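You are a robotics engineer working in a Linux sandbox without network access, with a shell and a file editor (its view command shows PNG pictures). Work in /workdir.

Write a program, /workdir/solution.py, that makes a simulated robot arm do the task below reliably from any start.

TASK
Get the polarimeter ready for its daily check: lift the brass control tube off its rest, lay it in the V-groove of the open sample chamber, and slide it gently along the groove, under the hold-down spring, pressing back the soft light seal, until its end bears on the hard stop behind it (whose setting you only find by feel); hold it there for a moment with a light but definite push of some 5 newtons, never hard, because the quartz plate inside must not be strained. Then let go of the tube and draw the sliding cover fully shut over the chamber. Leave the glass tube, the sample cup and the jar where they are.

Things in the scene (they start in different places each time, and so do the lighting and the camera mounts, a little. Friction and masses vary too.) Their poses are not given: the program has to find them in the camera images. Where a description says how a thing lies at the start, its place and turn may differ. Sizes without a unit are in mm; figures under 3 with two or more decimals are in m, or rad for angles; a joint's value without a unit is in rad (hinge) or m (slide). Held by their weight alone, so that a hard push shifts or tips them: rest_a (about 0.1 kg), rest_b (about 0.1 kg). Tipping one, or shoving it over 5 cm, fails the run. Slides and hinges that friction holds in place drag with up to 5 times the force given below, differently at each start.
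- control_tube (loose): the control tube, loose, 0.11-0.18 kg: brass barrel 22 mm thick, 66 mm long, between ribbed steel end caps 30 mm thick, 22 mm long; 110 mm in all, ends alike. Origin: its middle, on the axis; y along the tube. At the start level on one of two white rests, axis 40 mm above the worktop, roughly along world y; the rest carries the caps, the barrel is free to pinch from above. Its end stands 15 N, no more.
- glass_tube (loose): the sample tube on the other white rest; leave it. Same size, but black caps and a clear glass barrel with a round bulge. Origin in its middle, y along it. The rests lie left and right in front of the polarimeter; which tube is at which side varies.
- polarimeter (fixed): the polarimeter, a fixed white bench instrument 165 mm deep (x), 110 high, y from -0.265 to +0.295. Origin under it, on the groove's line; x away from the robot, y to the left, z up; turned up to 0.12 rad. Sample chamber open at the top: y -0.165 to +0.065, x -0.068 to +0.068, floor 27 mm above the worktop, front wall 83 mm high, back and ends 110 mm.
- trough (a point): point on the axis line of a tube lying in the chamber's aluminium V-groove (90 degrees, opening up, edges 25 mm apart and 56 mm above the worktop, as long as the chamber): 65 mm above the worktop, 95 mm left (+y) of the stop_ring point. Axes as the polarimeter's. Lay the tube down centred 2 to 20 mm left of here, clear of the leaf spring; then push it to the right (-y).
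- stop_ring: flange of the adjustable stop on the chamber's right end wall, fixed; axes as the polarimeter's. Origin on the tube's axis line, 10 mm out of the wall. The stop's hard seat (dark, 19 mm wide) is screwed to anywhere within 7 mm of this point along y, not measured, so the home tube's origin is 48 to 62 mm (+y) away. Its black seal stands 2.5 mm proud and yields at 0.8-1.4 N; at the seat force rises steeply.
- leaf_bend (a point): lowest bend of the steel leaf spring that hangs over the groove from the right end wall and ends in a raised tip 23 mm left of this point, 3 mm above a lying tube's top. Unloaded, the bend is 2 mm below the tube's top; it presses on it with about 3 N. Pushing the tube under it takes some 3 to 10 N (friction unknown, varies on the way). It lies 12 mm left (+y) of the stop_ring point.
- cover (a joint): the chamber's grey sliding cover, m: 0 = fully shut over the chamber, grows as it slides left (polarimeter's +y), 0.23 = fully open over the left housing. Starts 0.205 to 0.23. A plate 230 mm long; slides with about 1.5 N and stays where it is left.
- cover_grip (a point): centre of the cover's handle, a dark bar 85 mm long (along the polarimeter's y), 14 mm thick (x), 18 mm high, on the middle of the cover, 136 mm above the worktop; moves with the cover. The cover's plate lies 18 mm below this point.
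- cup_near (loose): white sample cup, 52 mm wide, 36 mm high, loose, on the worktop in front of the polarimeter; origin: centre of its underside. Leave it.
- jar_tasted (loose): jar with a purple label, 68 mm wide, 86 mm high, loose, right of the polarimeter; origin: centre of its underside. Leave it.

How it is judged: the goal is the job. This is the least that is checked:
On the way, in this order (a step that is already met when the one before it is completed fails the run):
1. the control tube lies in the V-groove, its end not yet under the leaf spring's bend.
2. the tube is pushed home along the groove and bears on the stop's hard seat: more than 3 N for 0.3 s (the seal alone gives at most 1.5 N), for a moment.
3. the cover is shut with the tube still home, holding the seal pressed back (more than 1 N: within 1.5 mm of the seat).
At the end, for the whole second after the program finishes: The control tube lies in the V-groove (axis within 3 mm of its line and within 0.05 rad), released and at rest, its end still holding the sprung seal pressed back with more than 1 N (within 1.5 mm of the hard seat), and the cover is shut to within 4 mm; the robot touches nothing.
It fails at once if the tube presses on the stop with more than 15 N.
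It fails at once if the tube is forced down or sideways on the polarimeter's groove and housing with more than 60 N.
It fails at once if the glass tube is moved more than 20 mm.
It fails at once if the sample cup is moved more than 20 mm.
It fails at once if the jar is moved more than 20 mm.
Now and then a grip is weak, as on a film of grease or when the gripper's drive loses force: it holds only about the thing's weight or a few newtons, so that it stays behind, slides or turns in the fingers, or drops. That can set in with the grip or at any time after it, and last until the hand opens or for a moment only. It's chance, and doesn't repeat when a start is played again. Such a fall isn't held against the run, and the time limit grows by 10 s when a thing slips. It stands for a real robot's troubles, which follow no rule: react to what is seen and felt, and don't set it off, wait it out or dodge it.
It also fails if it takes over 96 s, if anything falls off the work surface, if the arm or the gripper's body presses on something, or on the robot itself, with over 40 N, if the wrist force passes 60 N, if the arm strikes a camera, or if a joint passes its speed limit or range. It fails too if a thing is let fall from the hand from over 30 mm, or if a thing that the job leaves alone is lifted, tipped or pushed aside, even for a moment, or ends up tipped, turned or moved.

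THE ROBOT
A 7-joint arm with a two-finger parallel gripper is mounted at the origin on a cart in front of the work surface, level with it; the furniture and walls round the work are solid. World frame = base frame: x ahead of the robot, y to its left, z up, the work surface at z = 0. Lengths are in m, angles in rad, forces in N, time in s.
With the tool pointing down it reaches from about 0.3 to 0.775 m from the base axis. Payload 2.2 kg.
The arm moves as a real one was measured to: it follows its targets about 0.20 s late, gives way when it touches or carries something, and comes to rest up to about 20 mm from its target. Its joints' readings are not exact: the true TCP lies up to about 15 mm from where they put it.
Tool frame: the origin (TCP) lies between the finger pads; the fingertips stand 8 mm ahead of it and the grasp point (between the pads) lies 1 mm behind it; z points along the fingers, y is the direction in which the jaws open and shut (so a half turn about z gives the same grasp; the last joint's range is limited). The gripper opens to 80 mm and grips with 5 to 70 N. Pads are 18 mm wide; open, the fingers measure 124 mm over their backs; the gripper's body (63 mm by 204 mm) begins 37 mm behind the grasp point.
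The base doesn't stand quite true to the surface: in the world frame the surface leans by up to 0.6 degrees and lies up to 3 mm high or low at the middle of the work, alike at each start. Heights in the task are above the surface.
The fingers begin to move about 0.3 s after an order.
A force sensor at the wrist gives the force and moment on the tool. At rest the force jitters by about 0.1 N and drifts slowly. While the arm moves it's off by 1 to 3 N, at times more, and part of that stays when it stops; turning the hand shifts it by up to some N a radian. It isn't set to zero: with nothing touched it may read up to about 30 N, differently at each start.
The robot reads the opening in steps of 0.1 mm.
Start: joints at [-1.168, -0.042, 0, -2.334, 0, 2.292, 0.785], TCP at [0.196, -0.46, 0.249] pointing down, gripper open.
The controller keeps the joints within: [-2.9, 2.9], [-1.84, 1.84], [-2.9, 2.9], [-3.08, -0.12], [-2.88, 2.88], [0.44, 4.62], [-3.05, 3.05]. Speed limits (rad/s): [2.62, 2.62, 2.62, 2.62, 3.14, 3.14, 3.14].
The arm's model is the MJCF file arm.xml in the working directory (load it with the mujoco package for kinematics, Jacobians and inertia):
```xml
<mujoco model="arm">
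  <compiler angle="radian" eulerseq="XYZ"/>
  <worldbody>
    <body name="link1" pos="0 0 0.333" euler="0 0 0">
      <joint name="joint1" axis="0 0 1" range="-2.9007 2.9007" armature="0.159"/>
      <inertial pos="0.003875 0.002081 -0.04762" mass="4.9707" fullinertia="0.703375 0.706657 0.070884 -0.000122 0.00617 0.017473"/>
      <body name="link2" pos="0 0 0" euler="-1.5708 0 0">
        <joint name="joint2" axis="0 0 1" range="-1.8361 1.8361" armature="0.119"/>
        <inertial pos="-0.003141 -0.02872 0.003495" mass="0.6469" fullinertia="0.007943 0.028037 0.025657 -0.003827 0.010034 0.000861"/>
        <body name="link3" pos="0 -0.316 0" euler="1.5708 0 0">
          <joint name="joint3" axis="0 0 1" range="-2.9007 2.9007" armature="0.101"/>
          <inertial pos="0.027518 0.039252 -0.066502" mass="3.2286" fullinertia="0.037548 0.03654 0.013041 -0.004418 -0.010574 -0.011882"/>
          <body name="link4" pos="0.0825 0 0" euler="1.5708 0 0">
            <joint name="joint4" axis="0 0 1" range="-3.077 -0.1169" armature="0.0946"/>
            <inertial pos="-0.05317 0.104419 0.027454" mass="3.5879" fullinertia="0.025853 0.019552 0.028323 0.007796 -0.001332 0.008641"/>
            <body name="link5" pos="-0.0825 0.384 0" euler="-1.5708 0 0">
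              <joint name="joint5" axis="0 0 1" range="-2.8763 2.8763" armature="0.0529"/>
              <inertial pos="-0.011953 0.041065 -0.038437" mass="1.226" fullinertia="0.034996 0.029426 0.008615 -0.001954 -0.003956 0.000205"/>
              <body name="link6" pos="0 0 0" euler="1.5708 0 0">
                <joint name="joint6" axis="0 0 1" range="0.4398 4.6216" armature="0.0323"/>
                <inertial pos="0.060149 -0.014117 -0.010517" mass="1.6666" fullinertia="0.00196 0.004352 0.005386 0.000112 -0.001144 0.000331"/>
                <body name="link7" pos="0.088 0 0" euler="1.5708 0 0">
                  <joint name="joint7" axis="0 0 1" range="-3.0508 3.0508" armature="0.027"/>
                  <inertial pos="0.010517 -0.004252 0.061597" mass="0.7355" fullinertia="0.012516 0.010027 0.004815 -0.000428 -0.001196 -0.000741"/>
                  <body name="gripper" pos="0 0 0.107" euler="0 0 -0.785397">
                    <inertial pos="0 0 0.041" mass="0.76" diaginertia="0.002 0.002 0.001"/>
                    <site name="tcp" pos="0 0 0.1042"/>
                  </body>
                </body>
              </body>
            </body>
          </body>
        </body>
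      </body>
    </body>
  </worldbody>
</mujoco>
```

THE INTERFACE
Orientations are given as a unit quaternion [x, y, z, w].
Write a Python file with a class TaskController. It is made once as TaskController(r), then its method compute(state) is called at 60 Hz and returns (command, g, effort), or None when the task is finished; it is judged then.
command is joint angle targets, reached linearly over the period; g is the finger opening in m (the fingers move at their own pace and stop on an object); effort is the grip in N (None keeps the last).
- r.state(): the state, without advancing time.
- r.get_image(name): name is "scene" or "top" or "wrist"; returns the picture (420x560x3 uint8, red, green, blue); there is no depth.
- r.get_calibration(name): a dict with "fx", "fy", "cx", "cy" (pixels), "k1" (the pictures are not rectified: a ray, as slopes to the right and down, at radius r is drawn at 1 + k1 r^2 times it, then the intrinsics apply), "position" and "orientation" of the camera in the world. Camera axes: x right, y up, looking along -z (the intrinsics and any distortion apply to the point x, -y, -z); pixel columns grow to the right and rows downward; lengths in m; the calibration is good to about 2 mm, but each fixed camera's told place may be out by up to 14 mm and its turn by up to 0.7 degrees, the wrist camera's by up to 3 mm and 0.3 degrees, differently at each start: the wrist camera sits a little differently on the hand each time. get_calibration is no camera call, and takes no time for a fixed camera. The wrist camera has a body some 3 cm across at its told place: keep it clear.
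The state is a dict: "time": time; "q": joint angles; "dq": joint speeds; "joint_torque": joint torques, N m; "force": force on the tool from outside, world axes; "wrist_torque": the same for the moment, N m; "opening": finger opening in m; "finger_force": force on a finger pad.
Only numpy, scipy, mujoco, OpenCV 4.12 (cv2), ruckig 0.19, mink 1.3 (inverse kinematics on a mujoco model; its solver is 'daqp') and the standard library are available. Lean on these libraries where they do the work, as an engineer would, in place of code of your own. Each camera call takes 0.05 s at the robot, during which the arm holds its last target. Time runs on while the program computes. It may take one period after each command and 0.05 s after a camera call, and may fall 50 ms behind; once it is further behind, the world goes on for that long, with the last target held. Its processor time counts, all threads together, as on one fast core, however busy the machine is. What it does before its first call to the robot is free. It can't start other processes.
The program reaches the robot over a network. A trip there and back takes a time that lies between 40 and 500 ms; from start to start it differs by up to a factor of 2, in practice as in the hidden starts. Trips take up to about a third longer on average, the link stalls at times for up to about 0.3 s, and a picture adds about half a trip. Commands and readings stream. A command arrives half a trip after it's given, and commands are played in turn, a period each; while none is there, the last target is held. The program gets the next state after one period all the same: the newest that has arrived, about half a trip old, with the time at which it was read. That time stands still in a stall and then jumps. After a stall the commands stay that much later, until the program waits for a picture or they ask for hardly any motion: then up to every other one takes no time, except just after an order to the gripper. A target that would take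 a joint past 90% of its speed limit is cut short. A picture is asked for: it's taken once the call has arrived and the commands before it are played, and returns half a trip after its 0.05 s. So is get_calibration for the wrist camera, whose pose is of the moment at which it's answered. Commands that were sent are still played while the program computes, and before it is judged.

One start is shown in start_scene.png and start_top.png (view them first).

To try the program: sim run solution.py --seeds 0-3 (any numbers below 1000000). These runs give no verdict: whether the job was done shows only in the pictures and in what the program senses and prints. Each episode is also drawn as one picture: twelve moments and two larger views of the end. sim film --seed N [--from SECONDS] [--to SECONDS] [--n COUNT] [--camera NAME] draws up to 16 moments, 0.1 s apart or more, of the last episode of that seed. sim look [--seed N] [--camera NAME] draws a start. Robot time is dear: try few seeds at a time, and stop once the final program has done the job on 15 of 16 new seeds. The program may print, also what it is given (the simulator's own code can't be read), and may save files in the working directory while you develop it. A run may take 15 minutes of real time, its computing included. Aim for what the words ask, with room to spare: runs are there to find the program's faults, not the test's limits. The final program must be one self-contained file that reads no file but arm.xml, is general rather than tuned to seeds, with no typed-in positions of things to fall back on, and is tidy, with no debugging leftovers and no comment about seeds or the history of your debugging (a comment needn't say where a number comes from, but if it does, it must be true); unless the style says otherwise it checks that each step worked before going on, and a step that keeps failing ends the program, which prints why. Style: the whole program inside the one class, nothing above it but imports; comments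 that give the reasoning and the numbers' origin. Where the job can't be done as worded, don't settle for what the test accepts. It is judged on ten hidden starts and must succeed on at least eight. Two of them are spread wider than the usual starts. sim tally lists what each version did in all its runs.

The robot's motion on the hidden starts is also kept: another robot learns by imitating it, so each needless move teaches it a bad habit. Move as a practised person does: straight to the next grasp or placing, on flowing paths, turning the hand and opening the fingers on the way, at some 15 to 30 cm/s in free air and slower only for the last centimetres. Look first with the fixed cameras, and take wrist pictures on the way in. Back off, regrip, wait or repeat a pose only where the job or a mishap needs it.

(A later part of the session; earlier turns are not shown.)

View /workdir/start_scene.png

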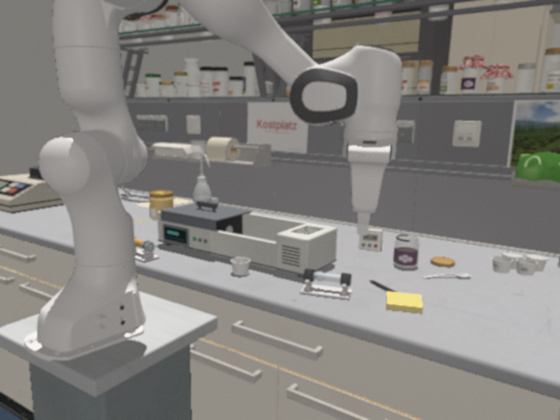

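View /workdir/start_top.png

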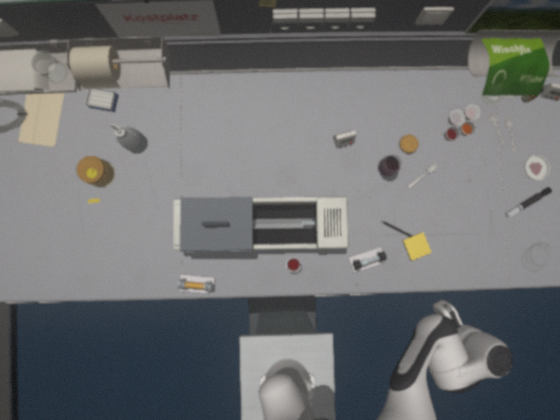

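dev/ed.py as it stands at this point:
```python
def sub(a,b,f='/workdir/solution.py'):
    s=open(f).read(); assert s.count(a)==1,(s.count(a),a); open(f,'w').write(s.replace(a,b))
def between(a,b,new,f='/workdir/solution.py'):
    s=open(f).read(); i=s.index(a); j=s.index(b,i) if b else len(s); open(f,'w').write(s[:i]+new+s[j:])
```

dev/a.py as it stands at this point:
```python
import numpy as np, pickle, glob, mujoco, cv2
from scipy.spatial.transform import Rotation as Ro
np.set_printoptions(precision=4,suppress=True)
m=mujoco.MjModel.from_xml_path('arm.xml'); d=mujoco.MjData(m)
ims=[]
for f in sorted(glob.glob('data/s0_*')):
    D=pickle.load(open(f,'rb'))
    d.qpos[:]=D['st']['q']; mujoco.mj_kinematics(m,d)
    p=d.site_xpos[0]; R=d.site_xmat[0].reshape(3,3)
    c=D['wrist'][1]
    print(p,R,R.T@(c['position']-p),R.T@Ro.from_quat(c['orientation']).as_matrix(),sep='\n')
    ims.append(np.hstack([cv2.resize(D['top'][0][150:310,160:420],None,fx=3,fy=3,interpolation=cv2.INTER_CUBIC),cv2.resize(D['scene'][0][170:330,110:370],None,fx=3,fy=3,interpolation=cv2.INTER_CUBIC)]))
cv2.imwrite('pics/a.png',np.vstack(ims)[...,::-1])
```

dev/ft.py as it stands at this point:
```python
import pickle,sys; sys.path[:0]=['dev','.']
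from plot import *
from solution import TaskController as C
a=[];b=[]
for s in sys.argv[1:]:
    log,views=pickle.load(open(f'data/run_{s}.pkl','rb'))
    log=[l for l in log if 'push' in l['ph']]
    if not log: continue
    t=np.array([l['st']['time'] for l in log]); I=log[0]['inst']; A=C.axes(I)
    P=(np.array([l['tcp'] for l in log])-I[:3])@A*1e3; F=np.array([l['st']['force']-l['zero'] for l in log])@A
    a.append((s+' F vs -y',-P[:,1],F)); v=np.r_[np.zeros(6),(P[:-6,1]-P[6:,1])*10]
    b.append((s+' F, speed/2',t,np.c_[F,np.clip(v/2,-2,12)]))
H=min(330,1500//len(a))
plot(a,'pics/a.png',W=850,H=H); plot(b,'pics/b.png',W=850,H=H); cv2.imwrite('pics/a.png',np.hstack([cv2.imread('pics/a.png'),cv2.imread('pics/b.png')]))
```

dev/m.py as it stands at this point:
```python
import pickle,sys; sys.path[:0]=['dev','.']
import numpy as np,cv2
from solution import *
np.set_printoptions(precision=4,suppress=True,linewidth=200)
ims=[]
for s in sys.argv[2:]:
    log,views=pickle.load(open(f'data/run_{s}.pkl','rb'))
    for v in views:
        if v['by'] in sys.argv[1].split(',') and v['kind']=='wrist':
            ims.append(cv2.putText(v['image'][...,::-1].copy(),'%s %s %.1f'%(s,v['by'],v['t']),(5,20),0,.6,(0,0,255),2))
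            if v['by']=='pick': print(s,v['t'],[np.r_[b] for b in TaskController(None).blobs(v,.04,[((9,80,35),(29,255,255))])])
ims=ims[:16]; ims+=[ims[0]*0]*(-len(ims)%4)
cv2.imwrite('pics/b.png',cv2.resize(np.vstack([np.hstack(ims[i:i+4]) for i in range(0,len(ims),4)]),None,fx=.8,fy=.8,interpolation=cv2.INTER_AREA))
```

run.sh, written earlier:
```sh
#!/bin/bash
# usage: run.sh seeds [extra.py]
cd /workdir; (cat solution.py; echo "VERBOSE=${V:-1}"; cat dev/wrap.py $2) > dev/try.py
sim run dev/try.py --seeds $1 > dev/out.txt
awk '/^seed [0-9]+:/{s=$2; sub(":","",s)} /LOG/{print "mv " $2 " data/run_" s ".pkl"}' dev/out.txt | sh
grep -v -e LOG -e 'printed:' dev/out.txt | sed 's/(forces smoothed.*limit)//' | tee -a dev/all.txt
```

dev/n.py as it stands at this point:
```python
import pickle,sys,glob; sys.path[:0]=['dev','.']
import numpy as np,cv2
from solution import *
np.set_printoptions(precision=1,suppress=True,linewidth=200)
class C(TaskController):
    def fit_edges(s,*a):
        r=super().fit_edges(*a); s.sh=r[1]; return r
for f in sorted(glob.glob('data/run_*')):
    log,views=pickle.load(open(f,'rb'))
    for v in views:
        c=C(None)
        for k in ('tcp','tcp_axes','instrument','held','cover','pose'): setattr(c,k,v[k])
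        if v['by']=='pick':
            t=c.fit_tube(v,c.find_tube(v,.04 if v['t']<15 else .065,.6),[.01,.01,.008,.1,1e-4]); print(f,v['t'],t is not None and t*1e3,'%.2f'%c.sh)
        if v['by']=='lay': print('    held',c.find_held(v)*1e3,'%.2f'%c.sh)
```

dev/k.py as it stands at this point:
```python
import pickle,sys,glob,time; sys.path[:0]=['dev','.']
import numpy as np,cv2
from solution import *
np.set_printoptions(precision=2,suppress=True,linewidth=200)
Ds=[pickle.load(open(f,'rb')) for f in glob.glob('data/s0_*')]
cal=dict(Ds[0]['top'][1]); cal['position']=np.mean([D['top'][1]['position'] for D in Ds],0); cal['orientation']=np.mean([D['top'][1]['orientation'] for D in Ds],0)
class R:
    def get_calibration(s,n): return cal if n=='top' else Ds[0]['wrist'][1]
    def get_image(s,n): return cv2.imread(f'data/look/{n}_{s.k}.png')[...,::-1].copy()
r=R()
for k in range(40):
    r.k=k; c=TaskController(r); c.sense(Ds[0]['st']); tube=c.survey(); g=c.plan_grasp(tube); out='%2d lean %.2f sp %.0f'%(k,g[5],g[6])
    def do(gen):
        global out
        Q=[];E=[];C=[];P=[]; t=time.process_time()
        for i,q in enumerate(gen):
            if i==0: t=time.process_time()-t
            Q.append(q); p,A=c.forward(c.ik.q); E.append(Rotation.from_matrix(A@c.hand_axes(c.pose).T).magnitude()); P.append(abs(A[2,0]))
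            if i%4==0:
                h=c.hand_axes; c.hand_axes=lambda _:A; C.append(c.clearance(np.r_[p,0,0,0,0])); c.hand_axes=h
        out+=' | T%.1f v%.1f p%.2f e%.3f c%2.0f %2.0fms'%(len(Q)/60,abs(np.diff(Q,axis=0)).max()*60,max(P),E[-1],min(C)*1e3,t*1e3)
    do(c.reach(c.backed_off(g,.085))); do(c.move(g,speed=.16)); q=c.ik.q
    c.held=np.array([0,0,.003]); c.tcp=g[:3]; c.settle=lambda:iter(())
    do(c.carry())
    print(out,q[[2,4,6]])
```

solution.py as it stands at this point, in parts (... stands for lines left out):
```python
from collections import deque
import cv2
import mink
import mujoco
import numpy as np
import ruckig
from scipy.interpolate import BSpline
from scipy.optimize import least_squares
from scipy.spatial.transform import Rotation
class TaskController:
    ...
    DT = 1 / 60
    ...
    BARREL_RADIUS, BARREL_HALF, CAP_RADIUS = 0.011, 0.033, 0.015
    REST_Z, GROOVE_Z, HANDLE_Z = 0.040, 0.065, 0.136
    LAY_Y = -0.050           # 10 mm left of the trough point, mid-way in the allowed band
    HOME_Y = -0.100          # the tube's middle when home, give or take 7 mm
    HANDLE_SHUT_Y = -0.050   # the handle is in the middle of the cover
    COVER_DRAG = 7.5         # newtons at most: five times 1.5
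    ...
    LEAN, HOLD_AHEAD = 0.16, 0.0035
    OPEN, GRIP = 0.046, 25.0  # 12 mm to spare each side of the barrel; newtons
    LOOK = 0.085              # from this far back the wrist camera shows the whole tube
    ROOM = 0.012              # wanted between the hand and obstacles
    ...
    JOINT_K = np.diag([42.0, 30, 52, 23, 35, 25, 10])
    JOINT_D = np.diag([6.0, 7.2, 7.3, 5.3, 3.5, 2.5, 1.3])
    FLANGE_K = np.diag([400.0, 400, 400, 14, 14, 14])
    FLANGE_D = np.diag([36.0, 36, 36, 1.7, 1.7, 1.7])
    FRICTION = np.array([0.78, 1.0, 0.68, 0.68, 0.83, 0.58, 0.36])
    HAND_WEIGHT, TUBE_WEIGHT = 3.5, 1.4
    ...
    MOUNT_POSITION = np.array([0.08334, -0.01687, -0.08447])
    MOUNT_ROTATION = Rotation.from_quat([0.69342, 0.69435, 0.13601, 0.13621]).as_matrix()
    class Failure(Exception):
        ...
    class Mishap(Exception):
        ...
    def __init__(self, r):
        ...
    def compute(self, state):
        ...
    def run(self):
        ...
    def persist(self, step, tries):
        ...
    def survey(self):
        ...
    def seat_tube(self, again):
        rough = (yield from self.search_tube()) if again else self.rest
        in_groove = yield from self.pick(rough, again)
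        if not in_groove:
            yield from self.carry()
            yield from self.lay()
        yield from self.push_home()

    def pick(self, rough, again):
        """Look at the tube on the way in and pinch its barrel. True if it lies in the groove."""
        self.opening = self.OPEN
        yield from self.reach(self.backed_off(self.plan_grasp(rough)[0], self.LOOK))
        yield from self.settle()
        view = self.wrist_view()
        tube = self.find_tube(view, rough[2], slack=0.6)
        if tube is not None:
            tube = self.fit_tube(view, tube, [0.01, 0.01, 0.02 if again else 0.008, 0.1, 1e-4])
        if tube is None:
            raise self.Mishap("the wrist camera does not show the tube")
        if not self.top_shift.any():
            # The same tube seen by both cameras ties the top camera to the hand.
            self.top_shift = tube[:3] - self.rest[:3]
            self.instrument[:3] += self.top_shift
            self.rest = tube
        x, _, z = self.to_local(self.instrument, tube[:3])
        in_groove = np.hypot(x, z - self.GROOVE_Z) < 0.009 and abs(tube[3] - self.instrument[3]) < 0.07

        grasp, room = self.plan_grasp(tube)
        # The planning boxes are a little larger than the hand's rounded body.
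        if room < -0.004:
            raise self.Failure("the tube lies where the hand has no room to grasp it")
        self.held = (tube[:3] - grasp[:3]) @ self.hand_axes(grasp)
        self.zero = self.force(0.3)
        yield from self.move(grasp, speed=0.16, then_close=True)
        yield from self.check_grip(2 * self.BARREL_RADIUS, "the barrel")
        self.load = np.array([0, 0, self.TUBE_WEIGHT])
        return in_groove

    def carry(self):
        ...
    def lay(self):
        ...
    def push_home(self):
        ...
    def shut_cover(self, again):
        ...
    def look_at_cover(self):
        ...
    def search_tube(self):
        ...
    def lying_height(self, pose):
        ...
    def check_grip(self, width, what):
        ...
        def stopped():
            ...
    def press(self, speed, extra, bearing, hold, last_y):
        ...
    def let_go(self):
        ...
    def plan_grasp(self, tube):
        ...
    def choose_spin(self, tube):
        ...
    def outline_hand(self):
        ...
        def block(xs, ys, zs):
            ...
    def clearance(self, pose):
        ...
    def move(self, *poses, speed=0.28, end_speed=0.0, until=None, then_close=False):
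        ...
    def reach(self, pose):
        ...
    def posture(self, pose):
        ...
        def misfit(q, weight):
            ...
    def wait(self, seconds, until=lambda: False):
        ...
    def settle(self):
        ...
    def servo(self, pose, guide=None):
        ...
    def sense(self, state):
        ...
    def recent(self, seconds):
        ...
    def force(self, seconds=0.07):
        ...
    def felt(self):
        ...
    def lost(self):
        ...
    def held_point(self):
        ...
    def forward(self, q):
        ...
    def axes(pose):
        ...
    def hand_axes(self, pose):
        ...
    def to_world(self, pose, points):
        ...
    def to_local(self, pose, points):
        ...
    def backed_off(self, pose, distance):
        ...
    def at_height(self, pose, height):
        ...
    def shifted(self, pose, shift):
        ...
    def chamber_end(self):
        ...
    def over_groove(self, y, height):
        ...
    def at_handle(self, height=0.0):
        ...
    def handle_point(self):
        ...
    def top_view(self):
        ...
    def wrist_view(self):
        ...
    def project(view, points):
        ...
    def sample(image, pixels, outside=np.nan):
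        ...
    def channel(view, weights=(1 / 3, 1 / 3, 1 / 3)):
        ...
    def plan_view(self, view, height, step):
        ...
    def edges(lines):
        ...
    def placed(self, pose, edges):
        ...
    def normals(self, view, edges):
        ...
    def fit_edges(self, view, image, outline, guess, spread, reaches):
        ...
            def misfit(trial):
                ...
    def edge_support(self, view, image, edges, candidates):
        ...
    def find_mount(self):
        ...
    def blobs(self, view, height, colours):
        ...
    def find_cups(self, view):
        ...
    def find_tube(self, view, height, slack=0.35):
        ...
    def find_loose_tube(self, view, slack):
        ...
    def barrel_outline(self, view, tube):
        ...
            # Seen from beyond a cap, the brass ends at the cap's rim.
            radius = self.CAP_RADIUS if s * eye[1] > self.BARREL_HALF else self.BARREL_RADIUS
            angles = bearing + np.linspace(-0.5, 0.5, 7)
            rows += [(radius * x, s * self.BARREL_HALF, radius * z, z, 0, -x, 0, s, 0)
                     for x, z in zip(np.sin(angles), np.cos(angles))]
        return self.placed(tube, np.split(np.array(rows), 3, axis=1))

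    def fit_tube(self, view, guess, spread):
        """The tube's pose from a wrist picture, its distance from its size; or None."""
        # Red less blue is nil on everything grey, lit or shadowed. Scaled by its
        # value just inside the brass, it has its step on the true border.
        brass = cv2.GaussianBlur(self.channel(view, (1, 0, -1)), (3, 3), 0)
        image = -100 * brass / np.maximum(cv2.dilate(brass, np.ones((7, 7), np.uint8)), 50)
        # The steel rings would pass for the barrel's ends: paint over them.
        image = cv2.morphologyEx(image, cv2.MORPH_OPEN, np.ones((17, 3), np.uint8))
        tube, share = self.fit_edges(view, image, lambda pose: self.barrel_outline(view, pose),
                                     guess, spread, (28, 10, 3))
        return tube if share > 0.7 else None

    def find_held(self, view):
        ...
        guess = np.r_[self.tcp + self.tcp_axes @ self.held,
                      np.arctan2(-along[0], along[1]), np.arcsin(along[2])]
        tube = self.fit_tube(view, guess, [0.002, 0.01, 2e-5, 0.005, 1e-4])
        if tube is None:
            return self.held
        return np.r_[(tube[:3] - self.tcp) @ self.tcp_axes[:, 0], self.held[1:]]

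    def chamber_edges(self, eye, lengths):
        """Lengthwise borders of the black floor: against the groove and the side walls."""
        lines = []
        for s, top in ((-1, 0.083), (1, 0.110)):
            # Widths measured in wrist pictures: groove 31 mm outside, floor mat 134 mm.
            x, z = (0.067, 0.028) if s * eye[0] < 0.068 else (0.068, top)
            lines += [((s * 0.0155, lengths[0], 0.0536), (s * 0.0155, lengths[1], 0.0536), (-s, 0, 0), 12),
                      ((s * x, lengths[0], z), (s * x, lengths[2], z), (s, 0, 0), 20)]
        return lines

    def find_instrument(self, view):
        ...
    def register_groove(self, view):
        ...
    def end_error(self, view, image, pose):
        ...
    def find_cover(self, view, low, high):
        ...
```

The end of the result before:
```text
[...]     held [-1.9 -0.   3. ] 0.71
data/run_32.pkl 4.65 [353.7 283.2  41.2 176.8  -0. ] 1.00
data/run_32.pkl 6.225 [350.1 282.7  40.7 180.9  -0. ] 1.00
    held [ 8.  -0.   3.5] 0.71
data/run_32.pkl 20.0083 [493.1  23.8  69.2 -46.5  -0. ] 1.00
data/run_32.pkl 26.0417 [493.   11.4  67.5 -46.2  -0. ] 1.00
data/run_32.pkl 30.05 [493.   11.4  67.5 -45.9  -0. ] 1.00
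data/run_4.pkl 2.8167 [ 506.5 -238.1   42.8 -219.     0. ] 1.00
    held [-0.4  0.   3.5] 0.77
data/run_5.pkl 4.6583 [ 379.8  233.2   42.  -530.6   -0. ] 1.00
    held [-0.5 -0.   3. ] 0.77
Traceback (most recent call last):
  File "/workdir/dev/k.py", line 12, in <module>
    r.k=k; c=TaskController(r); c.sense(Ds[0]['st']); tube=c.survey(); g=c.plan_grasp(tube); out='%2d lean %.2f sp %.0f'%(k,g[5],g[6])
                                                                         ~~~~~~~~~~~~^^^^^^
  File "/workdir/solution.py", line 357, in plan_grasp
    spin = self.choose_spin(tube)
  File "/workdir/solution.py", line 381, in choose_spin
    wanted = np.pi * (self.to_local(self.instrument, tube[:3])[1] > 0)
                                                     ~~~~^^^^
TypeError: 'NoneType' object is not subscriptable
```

```bash
cd /workdir; cat > dev/p7.py <<'E'
from ed import *
between('    def fit_tube(','    def chamber_edges','''    def brass_image(self, view):
        """A wrist picture with the barrel dark on a plain ground, whatever the shadows."""
        # Red less blue is nil on everything grey. Scaled by its value just inside
        # the brass, it has its step on the true border.
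        brass = cv2.GaussianBlur(self.channel(view, (1, 0, -1)), (3, 3), 0)
        image = -100 * brass / np.maximum(cv2.dilate(brass, np.ones((7, 7), np.uint8)), 50)
        # The steel rings would pass for the barrel's ends: paint over them.
        return cv2.morphologyEx(image, cv2.MORPH_OPEN, np.ones((17, 3), np.uint8))

    def fit_tube(self, view, guess):
        """The tube's pose from a wrist picture, its distance from its size; or None."""
        tube, share = self.fit_edges(view, self.brass_image(view),
                                     lambda pose: self.barrel_outline(view, pose),
                                     guess, [0.01, 0.01, 0.015, 0.1, 1e-4], (28, 10, 3))
        return tube if share > 0.7 else None

    def find_held(self, view):
        """The tube's middle in the tool frame, in case it has slid lengthwise in the pads."""
        along = self.tcp_axes[:, 0]
        tube = np.r_[self.tcp + self.tcp_axes[:, 2] * self.HOLD_AHEAD,
                     np.arctan2(-along[0], along[1]), np.arcsin(along[2])]
        edges = self.barrel_outline(view, tube)
        rim = [part[edges[2] @ along > 0.5] for part in edges]
        slides = np.arange(-0.024, 0.0241, 0.0005)
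        support = self.edge_support(view, self.brass_image(view) / 2, rim,
                                    rim[0] + slides[:, None, None] * along)
        return np.r_[slides[support.argmax()], self.held[1:]] if support.max() > 0.3 else self.held

''')
sub('self.fit_tube(view, tube, [0.01, 0.01, 0.02 if again else 0.008, 0.1, 1e-4])','self.fit_tube(view, tube)')
sub('self.pick(rough, again)','self.pick(rough)'); sub('def pick(self, rough, again)','def pick(self, rough)')
E
python dev/p7.py; sed -i 's/,\[.01,.01,.008,.1,1e-4\])/)/; s/c.find_held(v)\*1e3,.*/c.find_held(v)*1e3)/' dev/n.py; python dev/n.py | grep held | xargs
sed -i 's/tube=c.survey(); g=c.plan_grasp(tube)/c.survey(); g=c.plan_grasp(c.rest)[0]/' dev/k.py; OMP_NUM_THREADS=1 python dev/k.py | grep -v "lean 0.16 sp 0"; for s in 15 20 32 33; do dev/run.sh $s; done; python dev/ft.py 15 20 32 33; python dev/m.py pick,lay,look_at_cover 15 20 32 33
```

View /workdir/pics/a.png

View /workdir/pics/b.png

```text
held [-3.5 0. 3. ] held [ 1. -0. 3.5] held [-1.5 0. 3. ] held [-3. 0. 3.5] held [-2.5 -0. 3. ] held [ 8.5 -0. 3.5] held [-0.5 0. 3.5] held [-1. -0. 3.]
 2 lean 0.56 sp 0 | T2.0 v1.9 p0.34 e0.000 c79 12ms | T1.0 v0.9 p0.00 e0.000 c13  1ms | T1.7 v1.6 p0.13 e0.000 c13  7ms [ 0.15 -0.49  2.17]
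 4 lean 0.36 sp 0 | T2.0 v0.9 p0.07 e0.000 c90  9ms | T1.0 v0.6 p0.00 e0.000 c13  1ms | T1.7 v1.5 p0.02 e0.000 c13  8ms [0.23 0.16 1.95]
 5 lean 0.16 sp 3 | T3.9 v0.6 p0.08 e0.000 c74  8ms | T1.0 v0.5 p0.00 e0.000 c27  1ms | T2.1 v1.3 p0.01 e0.000 c27  9ms [-0.09 -0.59  0.87]
 6 lean 0.16 sp 3 | T4.0 v0.6 p0.08 e0.000 c76  7ms | T1.0 v0.5 p0.00 e0.000 c28  1ms | T2.3 v0.8 p0.00 e0.000 c28  6ms [-0.1  -0.34  0.44]
 8 lean 0.54 sp 3 | T4.0 v0.8 p0.32 e0.000 c92 10ms | T1.0 v0.6 p0.00 e0.000 c14  1ms | T2.5 v1.5 p0.05 e0.000 c14  7ms [-0.12 -1.59  1.66]
 9 lean 0.16 sp 3 | T4.2 v0.7 p0.07 e0.000 c38  5ms | T1.0 v0.4 p0.00 e0.000 c33  1ms | T3.0 v0.7 p0.02 e0.000 c33  5ms [-0.09 -0.24  0.12]
11 lean 0.16 sp 3 | T4.4 v0.7 p0.08 e0.000 c102  5ms | T1.0 v0.4 p0.00 e0.000 c33  1ms | T3.0 v0.6 p0.02 e0.000 c33  5ms [-0.09 -0.2   0.51]
12 lean 0.31 sp 0 | T2.0 v1.4 p0.10 e0.000 c89  7ms | T1.0 v0.5 p0.00 e0.000 c12  1ms | T1.9 v1.0 p0.01 e0.000 c12  6ms [-0.09 -0.11  2.56]
14 lean 0.16 sp 3 | T4.1 v0.6 p0.06 e0.000 c53  8ms | T1.0 v0.4 p0.00 e0.000 c33  1ms | T2.8 v0.6 p0.01 e0.000 c33  7ms [-0.03 -0.05 -0.56]
15 lean 0.66 sp 3 | T3.6 v1.0 p0.38 e0.000 c64 11ms | T1.0 v0.8 p0.00 e0.000 c10  1ms | T2.0 v1.4 p0.17 e0.000 c10  8ms [-0.22  0.75 -0.62]
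17 lean 0.16 sp 3 | T4.2 v0.7 p0.06 e0.000 c89  7ms | T1.0 v0.5 p0.00 e0.000 c33  1ms | T2.8 v0.7 p0.01 e0.000 c33  8ms [-0.08 -0.24 -0.07]
18 lean 0.41 sp 3 | T3.8 v1.1 p0.33 e0.000 c91 10ms | T1.0 v1.9 p0.01 e0.000 c14  1ms | T2.0 v1.1 p0.09 e0.000 c14  6ms [-0.29  0.07 -0.47]
19 lean 0.16 sp 3 | T4.0 v0.6 p0.08 e0.000 c106  6ms | T1.0 v0.5 p0.00 e0.000 c33  1ms | T2.5 v0.8 p0.01 e0.000 c33  5ms [-0.1  -0.35  0.51]
20 lean 0.16 sp 3 | T3.9 v0.6 p0.05 e0.000 c106  9ms | T1.0 v0.5 p0.00 e0.000 c33  1ms | T2.8 v0.7 p0.02 e0.000 c33  8ms [-0.02 -0.07 -0.62]
21 lean 0.16 sp 3 | T4.1 v0.7 p0.08 e0.000 c71  8ms | T1.0 v0.4 p0.00 e0.000 c20  1ms | T2.7 v0.7 p0.02 e0.000 c20  5ms [-0.1  -0.27  0.45]
22 lean 0.16 sp 3 | T4.1 v0.7 p0.06 e0.000 c105  7ms | T1.0 v0.5 p0.00 e0.000 c33  1ms | T2.9 v0.7 p0.02 e0.000 c33  5ms [-0.09 -0.27  0.08]
26 lean 0.56 sp 3 | T4.2 v0.7 p0.30 e0.000 c68  8ms | T1.0 v0.4 p0.00 e0.000 c14  1ms | T2.7 v1.2 p0.03 e0.000 c14  7ms [-0.32 -0.99  1.32]
30 lean 0.64 sp 3 | T4.0 v0.9 p0.35 e0.000 c81  9ms | T1.0 v0.5 p0.00 e0.000 c13  1ms | T2.3 v1.6 p0.03 e0.000 c13  7ms [-0.14 -1.48  1.76]
32 lean 0.64 sp 3 | T4.0 v1.0 p0.40 e0.000 c59 10ms | T1.0 v0.6 p0.00 e0.000 c12  1ms | T2.3 v1.5 p0.03 e0.000 c12  6ms [ 0.01 -2.2   1.92]
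33 lean 0.54 sp 0 | T1.9 v2.1 p0.36 e0.000 c78  9ms | T1.0 v1.2 p0.00 e0.000 c13  1ms | T1.9 v1.1 p0.13 e0.000 c13  6ms [ 0.2  -0.52  2.16]
34 lean 0.59 sp 3 | T4.0 v1.5 p0.43 e0.000 c84 11ms | T1.0 v1.0 p0.00 e0.000 c12  1ms | T2.4 v1.3 p0.22 e0.000 c12 11ms [-0.67  0.22 -0.01]
35 lean 0.44 sp 3 | T3.5 v0.9 p0.21 e0.000 c68  8ms | T1.0 v0.9 p0.00 e0.000 c14  1ms | T1.9 v1.7 p0.05 e0.000 c14  9ms [-0.04  0.17 -0.73]
36 lean 0.29 sp 0 | T1.9 v0.5 p0.01 e0.000 c85 10ms | T1.0 v0.4 p0.00 e0.000 c12  1ms | T2.1 v1.6 p0.01 e0.000 c12 14ms [0.15 0.7  0.41]
38 lean 0.16 sp 3 | T4.0 v0.6 p0.06 e0.000 c51  6ms | T1.0 v0.6 p0.00 e0.000 c33  1ms | T2.7 v0.9 p0.03 e0.000 c33  5ms [-0.1  -0.62  0.52]
39 lean 0.16 sp 3 | T4.0 v0.6 p0.07 e0.000 c68  7ms | T1.0 v0.5 p0.00 e0.000 c13  1ms | T2.3 v0.8 p0.01 e0.000 c13  6ms [-0.1  -0.43  0.51]
seed 15: ran (25.09 s, 0.18 s of it while the program computed)
  peaks : {'wrist_N': 9.54, 'joint_speed': 0.38}
      0.0 find_instrument [ 0.6093 -0.0162  0.     -0.1079 -0.    ] d [-0.7 -0.2  0.  12.1 -0. ] 0.75
      cover 0.227
      0.0 find_mount [-0.001   0.0028  0.0014] d [-1.   2.8  1.4] 1.00
      4.5 fit_tube [ 0.4904  0.1304  0.0425 -0.2625 -0.    ] d [ -3.4   8.4   2.5 -78.4  -0. ] 1.00
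      8.6 register_groove [ 0.6148 -0.0193  0.0025 -0.1007  0.0089] d [  0.2   0.   -0.  -16.8   8.9] 0.61
      down [ -0.8 -50.8  65.3] held [-2.  -0.   3.5] felt [-0.6  0.2  0. ]
      14.6 let go at [ -1.3 -92.6  64.9] F [-0.1  9.1  0.8] res 4.7 back 0.30
      21.7 let go at [ -2.2 -49.4 136.1] F [-0.7  9.6  0.6] res 7.5 back 0.19
      cover -0.007
    Done: the control tube is home and the cover is shut.
seed 15 drawn, picture: /workdir/pics/film_14_15.png
1 run
seed 20: ran (24.98 s, 0.07 s of it while the program computed)
  peaks : {'wrist_N': 10.85, 'joint_speed': 0.27}
      0.0 find_instrument [ 0.6671 -0.1006  0.      0.0108 -0.    ] d [ 1.1 -4.6  0.  10.8 -0. ] 0.99
      cover 0.231
      0.0 find_mount [-0.0005 -0.0001  0.0007] d [-0.5 -0.1  0.7] 0.98
      4.4 fit_tube [ 0.416   0.2638  0.0433  0.5286 -0.    ] d [ -6.    4.7   3.3 -20.5  -0. ] 0.97
      9.0 register_groove [ 0.6745 -0.0896  0.0063  0.027  -0.0514] d [  0.7   0.    0.   16.3 -51.4] 0.63
      down [ -0.6 -50.9  63.8] held [ 3.  -0.   3.5] felt [0.1 0.4 0.1]
      15.8 let go at [ -2.  -99.5  62.5] F [-0.1  9.   0.9] res 5.2 back 0.32
      21.8 let go at [ -2.4 -44.9 136.3] F [-0.5  8.8  0.1] res 7.5 back 0.16
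      cover 0.004
    Done: the control tube is home and the cover is shut.
seed 20 drawn, picture: /workdir/pics/film_15_20.png
1 run
seed 32: ran (25.0 s, 0.09 s of it while the program computed)
  peaks : {'wrist_N': 8.77, 'joint_speed': 0.56}
      0.0 find_instrument [ 0.4924  0.1319  0.     -0.0414 -0.    ] d [-1.6 -4.1  0.  -1.4 -0. ] 0.78
      cover 0.226
      0.0 find_mount [-0.0005  0.0005  0.0009] d [-0.5  0.5  0.9] 0.96
      4.7 fit_tube [ 0.3534  0.2833  0.0414  0.1758 -0.    ] d [  -5.5    8.4    1.4 -113.    -0. ] 1.00
      8.6 register_groove [ 0.4984  0.1106  0.0036 -0.0229 -0.0209] d [ -0.2  -0.   -0.8  -5.5 -20.9] 0.75
      down [ -0.5 -50.9  62.2] held [-2.   0.   3.5] felt [-0.7  0.4  0.1]
      15.7 let go at [  -2.  -103.2   60.9] F [-0.   8.3  0.7] res 4.5 back 0.20
      21.8 let go at [ -2.2 -50.2 135.4] F [-0.3  8.8 -0.2] res 7.5 back 0.05
      cover 0.001
    Done: the control tube is home and the cover is shut.
seed 32 drawn, picture: /workdir/pics/film_16_32.png
1 run
seed 33: ran (22.42 s, 0.12 s of it while the program computed)
  peaks : {'wrist_N': 9.57, 'joint_speed': 0.6}
      0.0 find_instrument [ 0.6138  0.0512  0.     -0.0646 -0.    ] d [-0.2 -4.8  0.  15.4 -0. ] 0.80
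      cover 0.232
      0.0 find_mount [-0.0027  0.     -0.0012] d [-2.7  0.  -1.2] 0.98
      2.7 fit_tube [ 0.4563 -0.1866  0.0398  0.0813  0.    ] d [-1.1 -6.3 -0.2 26.5  0. ] 1.00
      6.5 register_groove [ 0.6186  0.0495  0.0016 -0.0511 -0.0191] d [ -0.5   0.   -1.2   1.5 -19.1] 1.00
      down [ -1.  -50.6  64.2] held [-1.   0.   3.5] felt [-1.1 -0.5  0.1]
      13.0 let go at [ -0.8 -99.1  63.3] F [-0.   7.8  1.1] res 3.7 back 0.23
      19.2 let go at [ -1.7 -49.5 135.9] F [-0.4  9.1 -0.2] res 7.5 back 0.10
      cover -0.003
    Done: the control tube is home and the cover is shut.
seed 33 drawn, picture: /workdir/pics/film_17_33.png
1 run
15 4.4917 [array([ 0.4937,  0.122 ,  0.04  , -0.1841,  0.0724,  0.0311])]
20 4.4167 [array([0.422 , 0.2591, 0.04  , 0.5491, 0.0714, 0.0236])]
32 4.65 [array([0.3589, 0.2749, 0.04  , 0.2887, 0.0719, 0.0288])]
33 2.6583 [array([ 0.4575, -0.1803,  0.04  ,  0.0548,  0.0698,  0.0243])]
```

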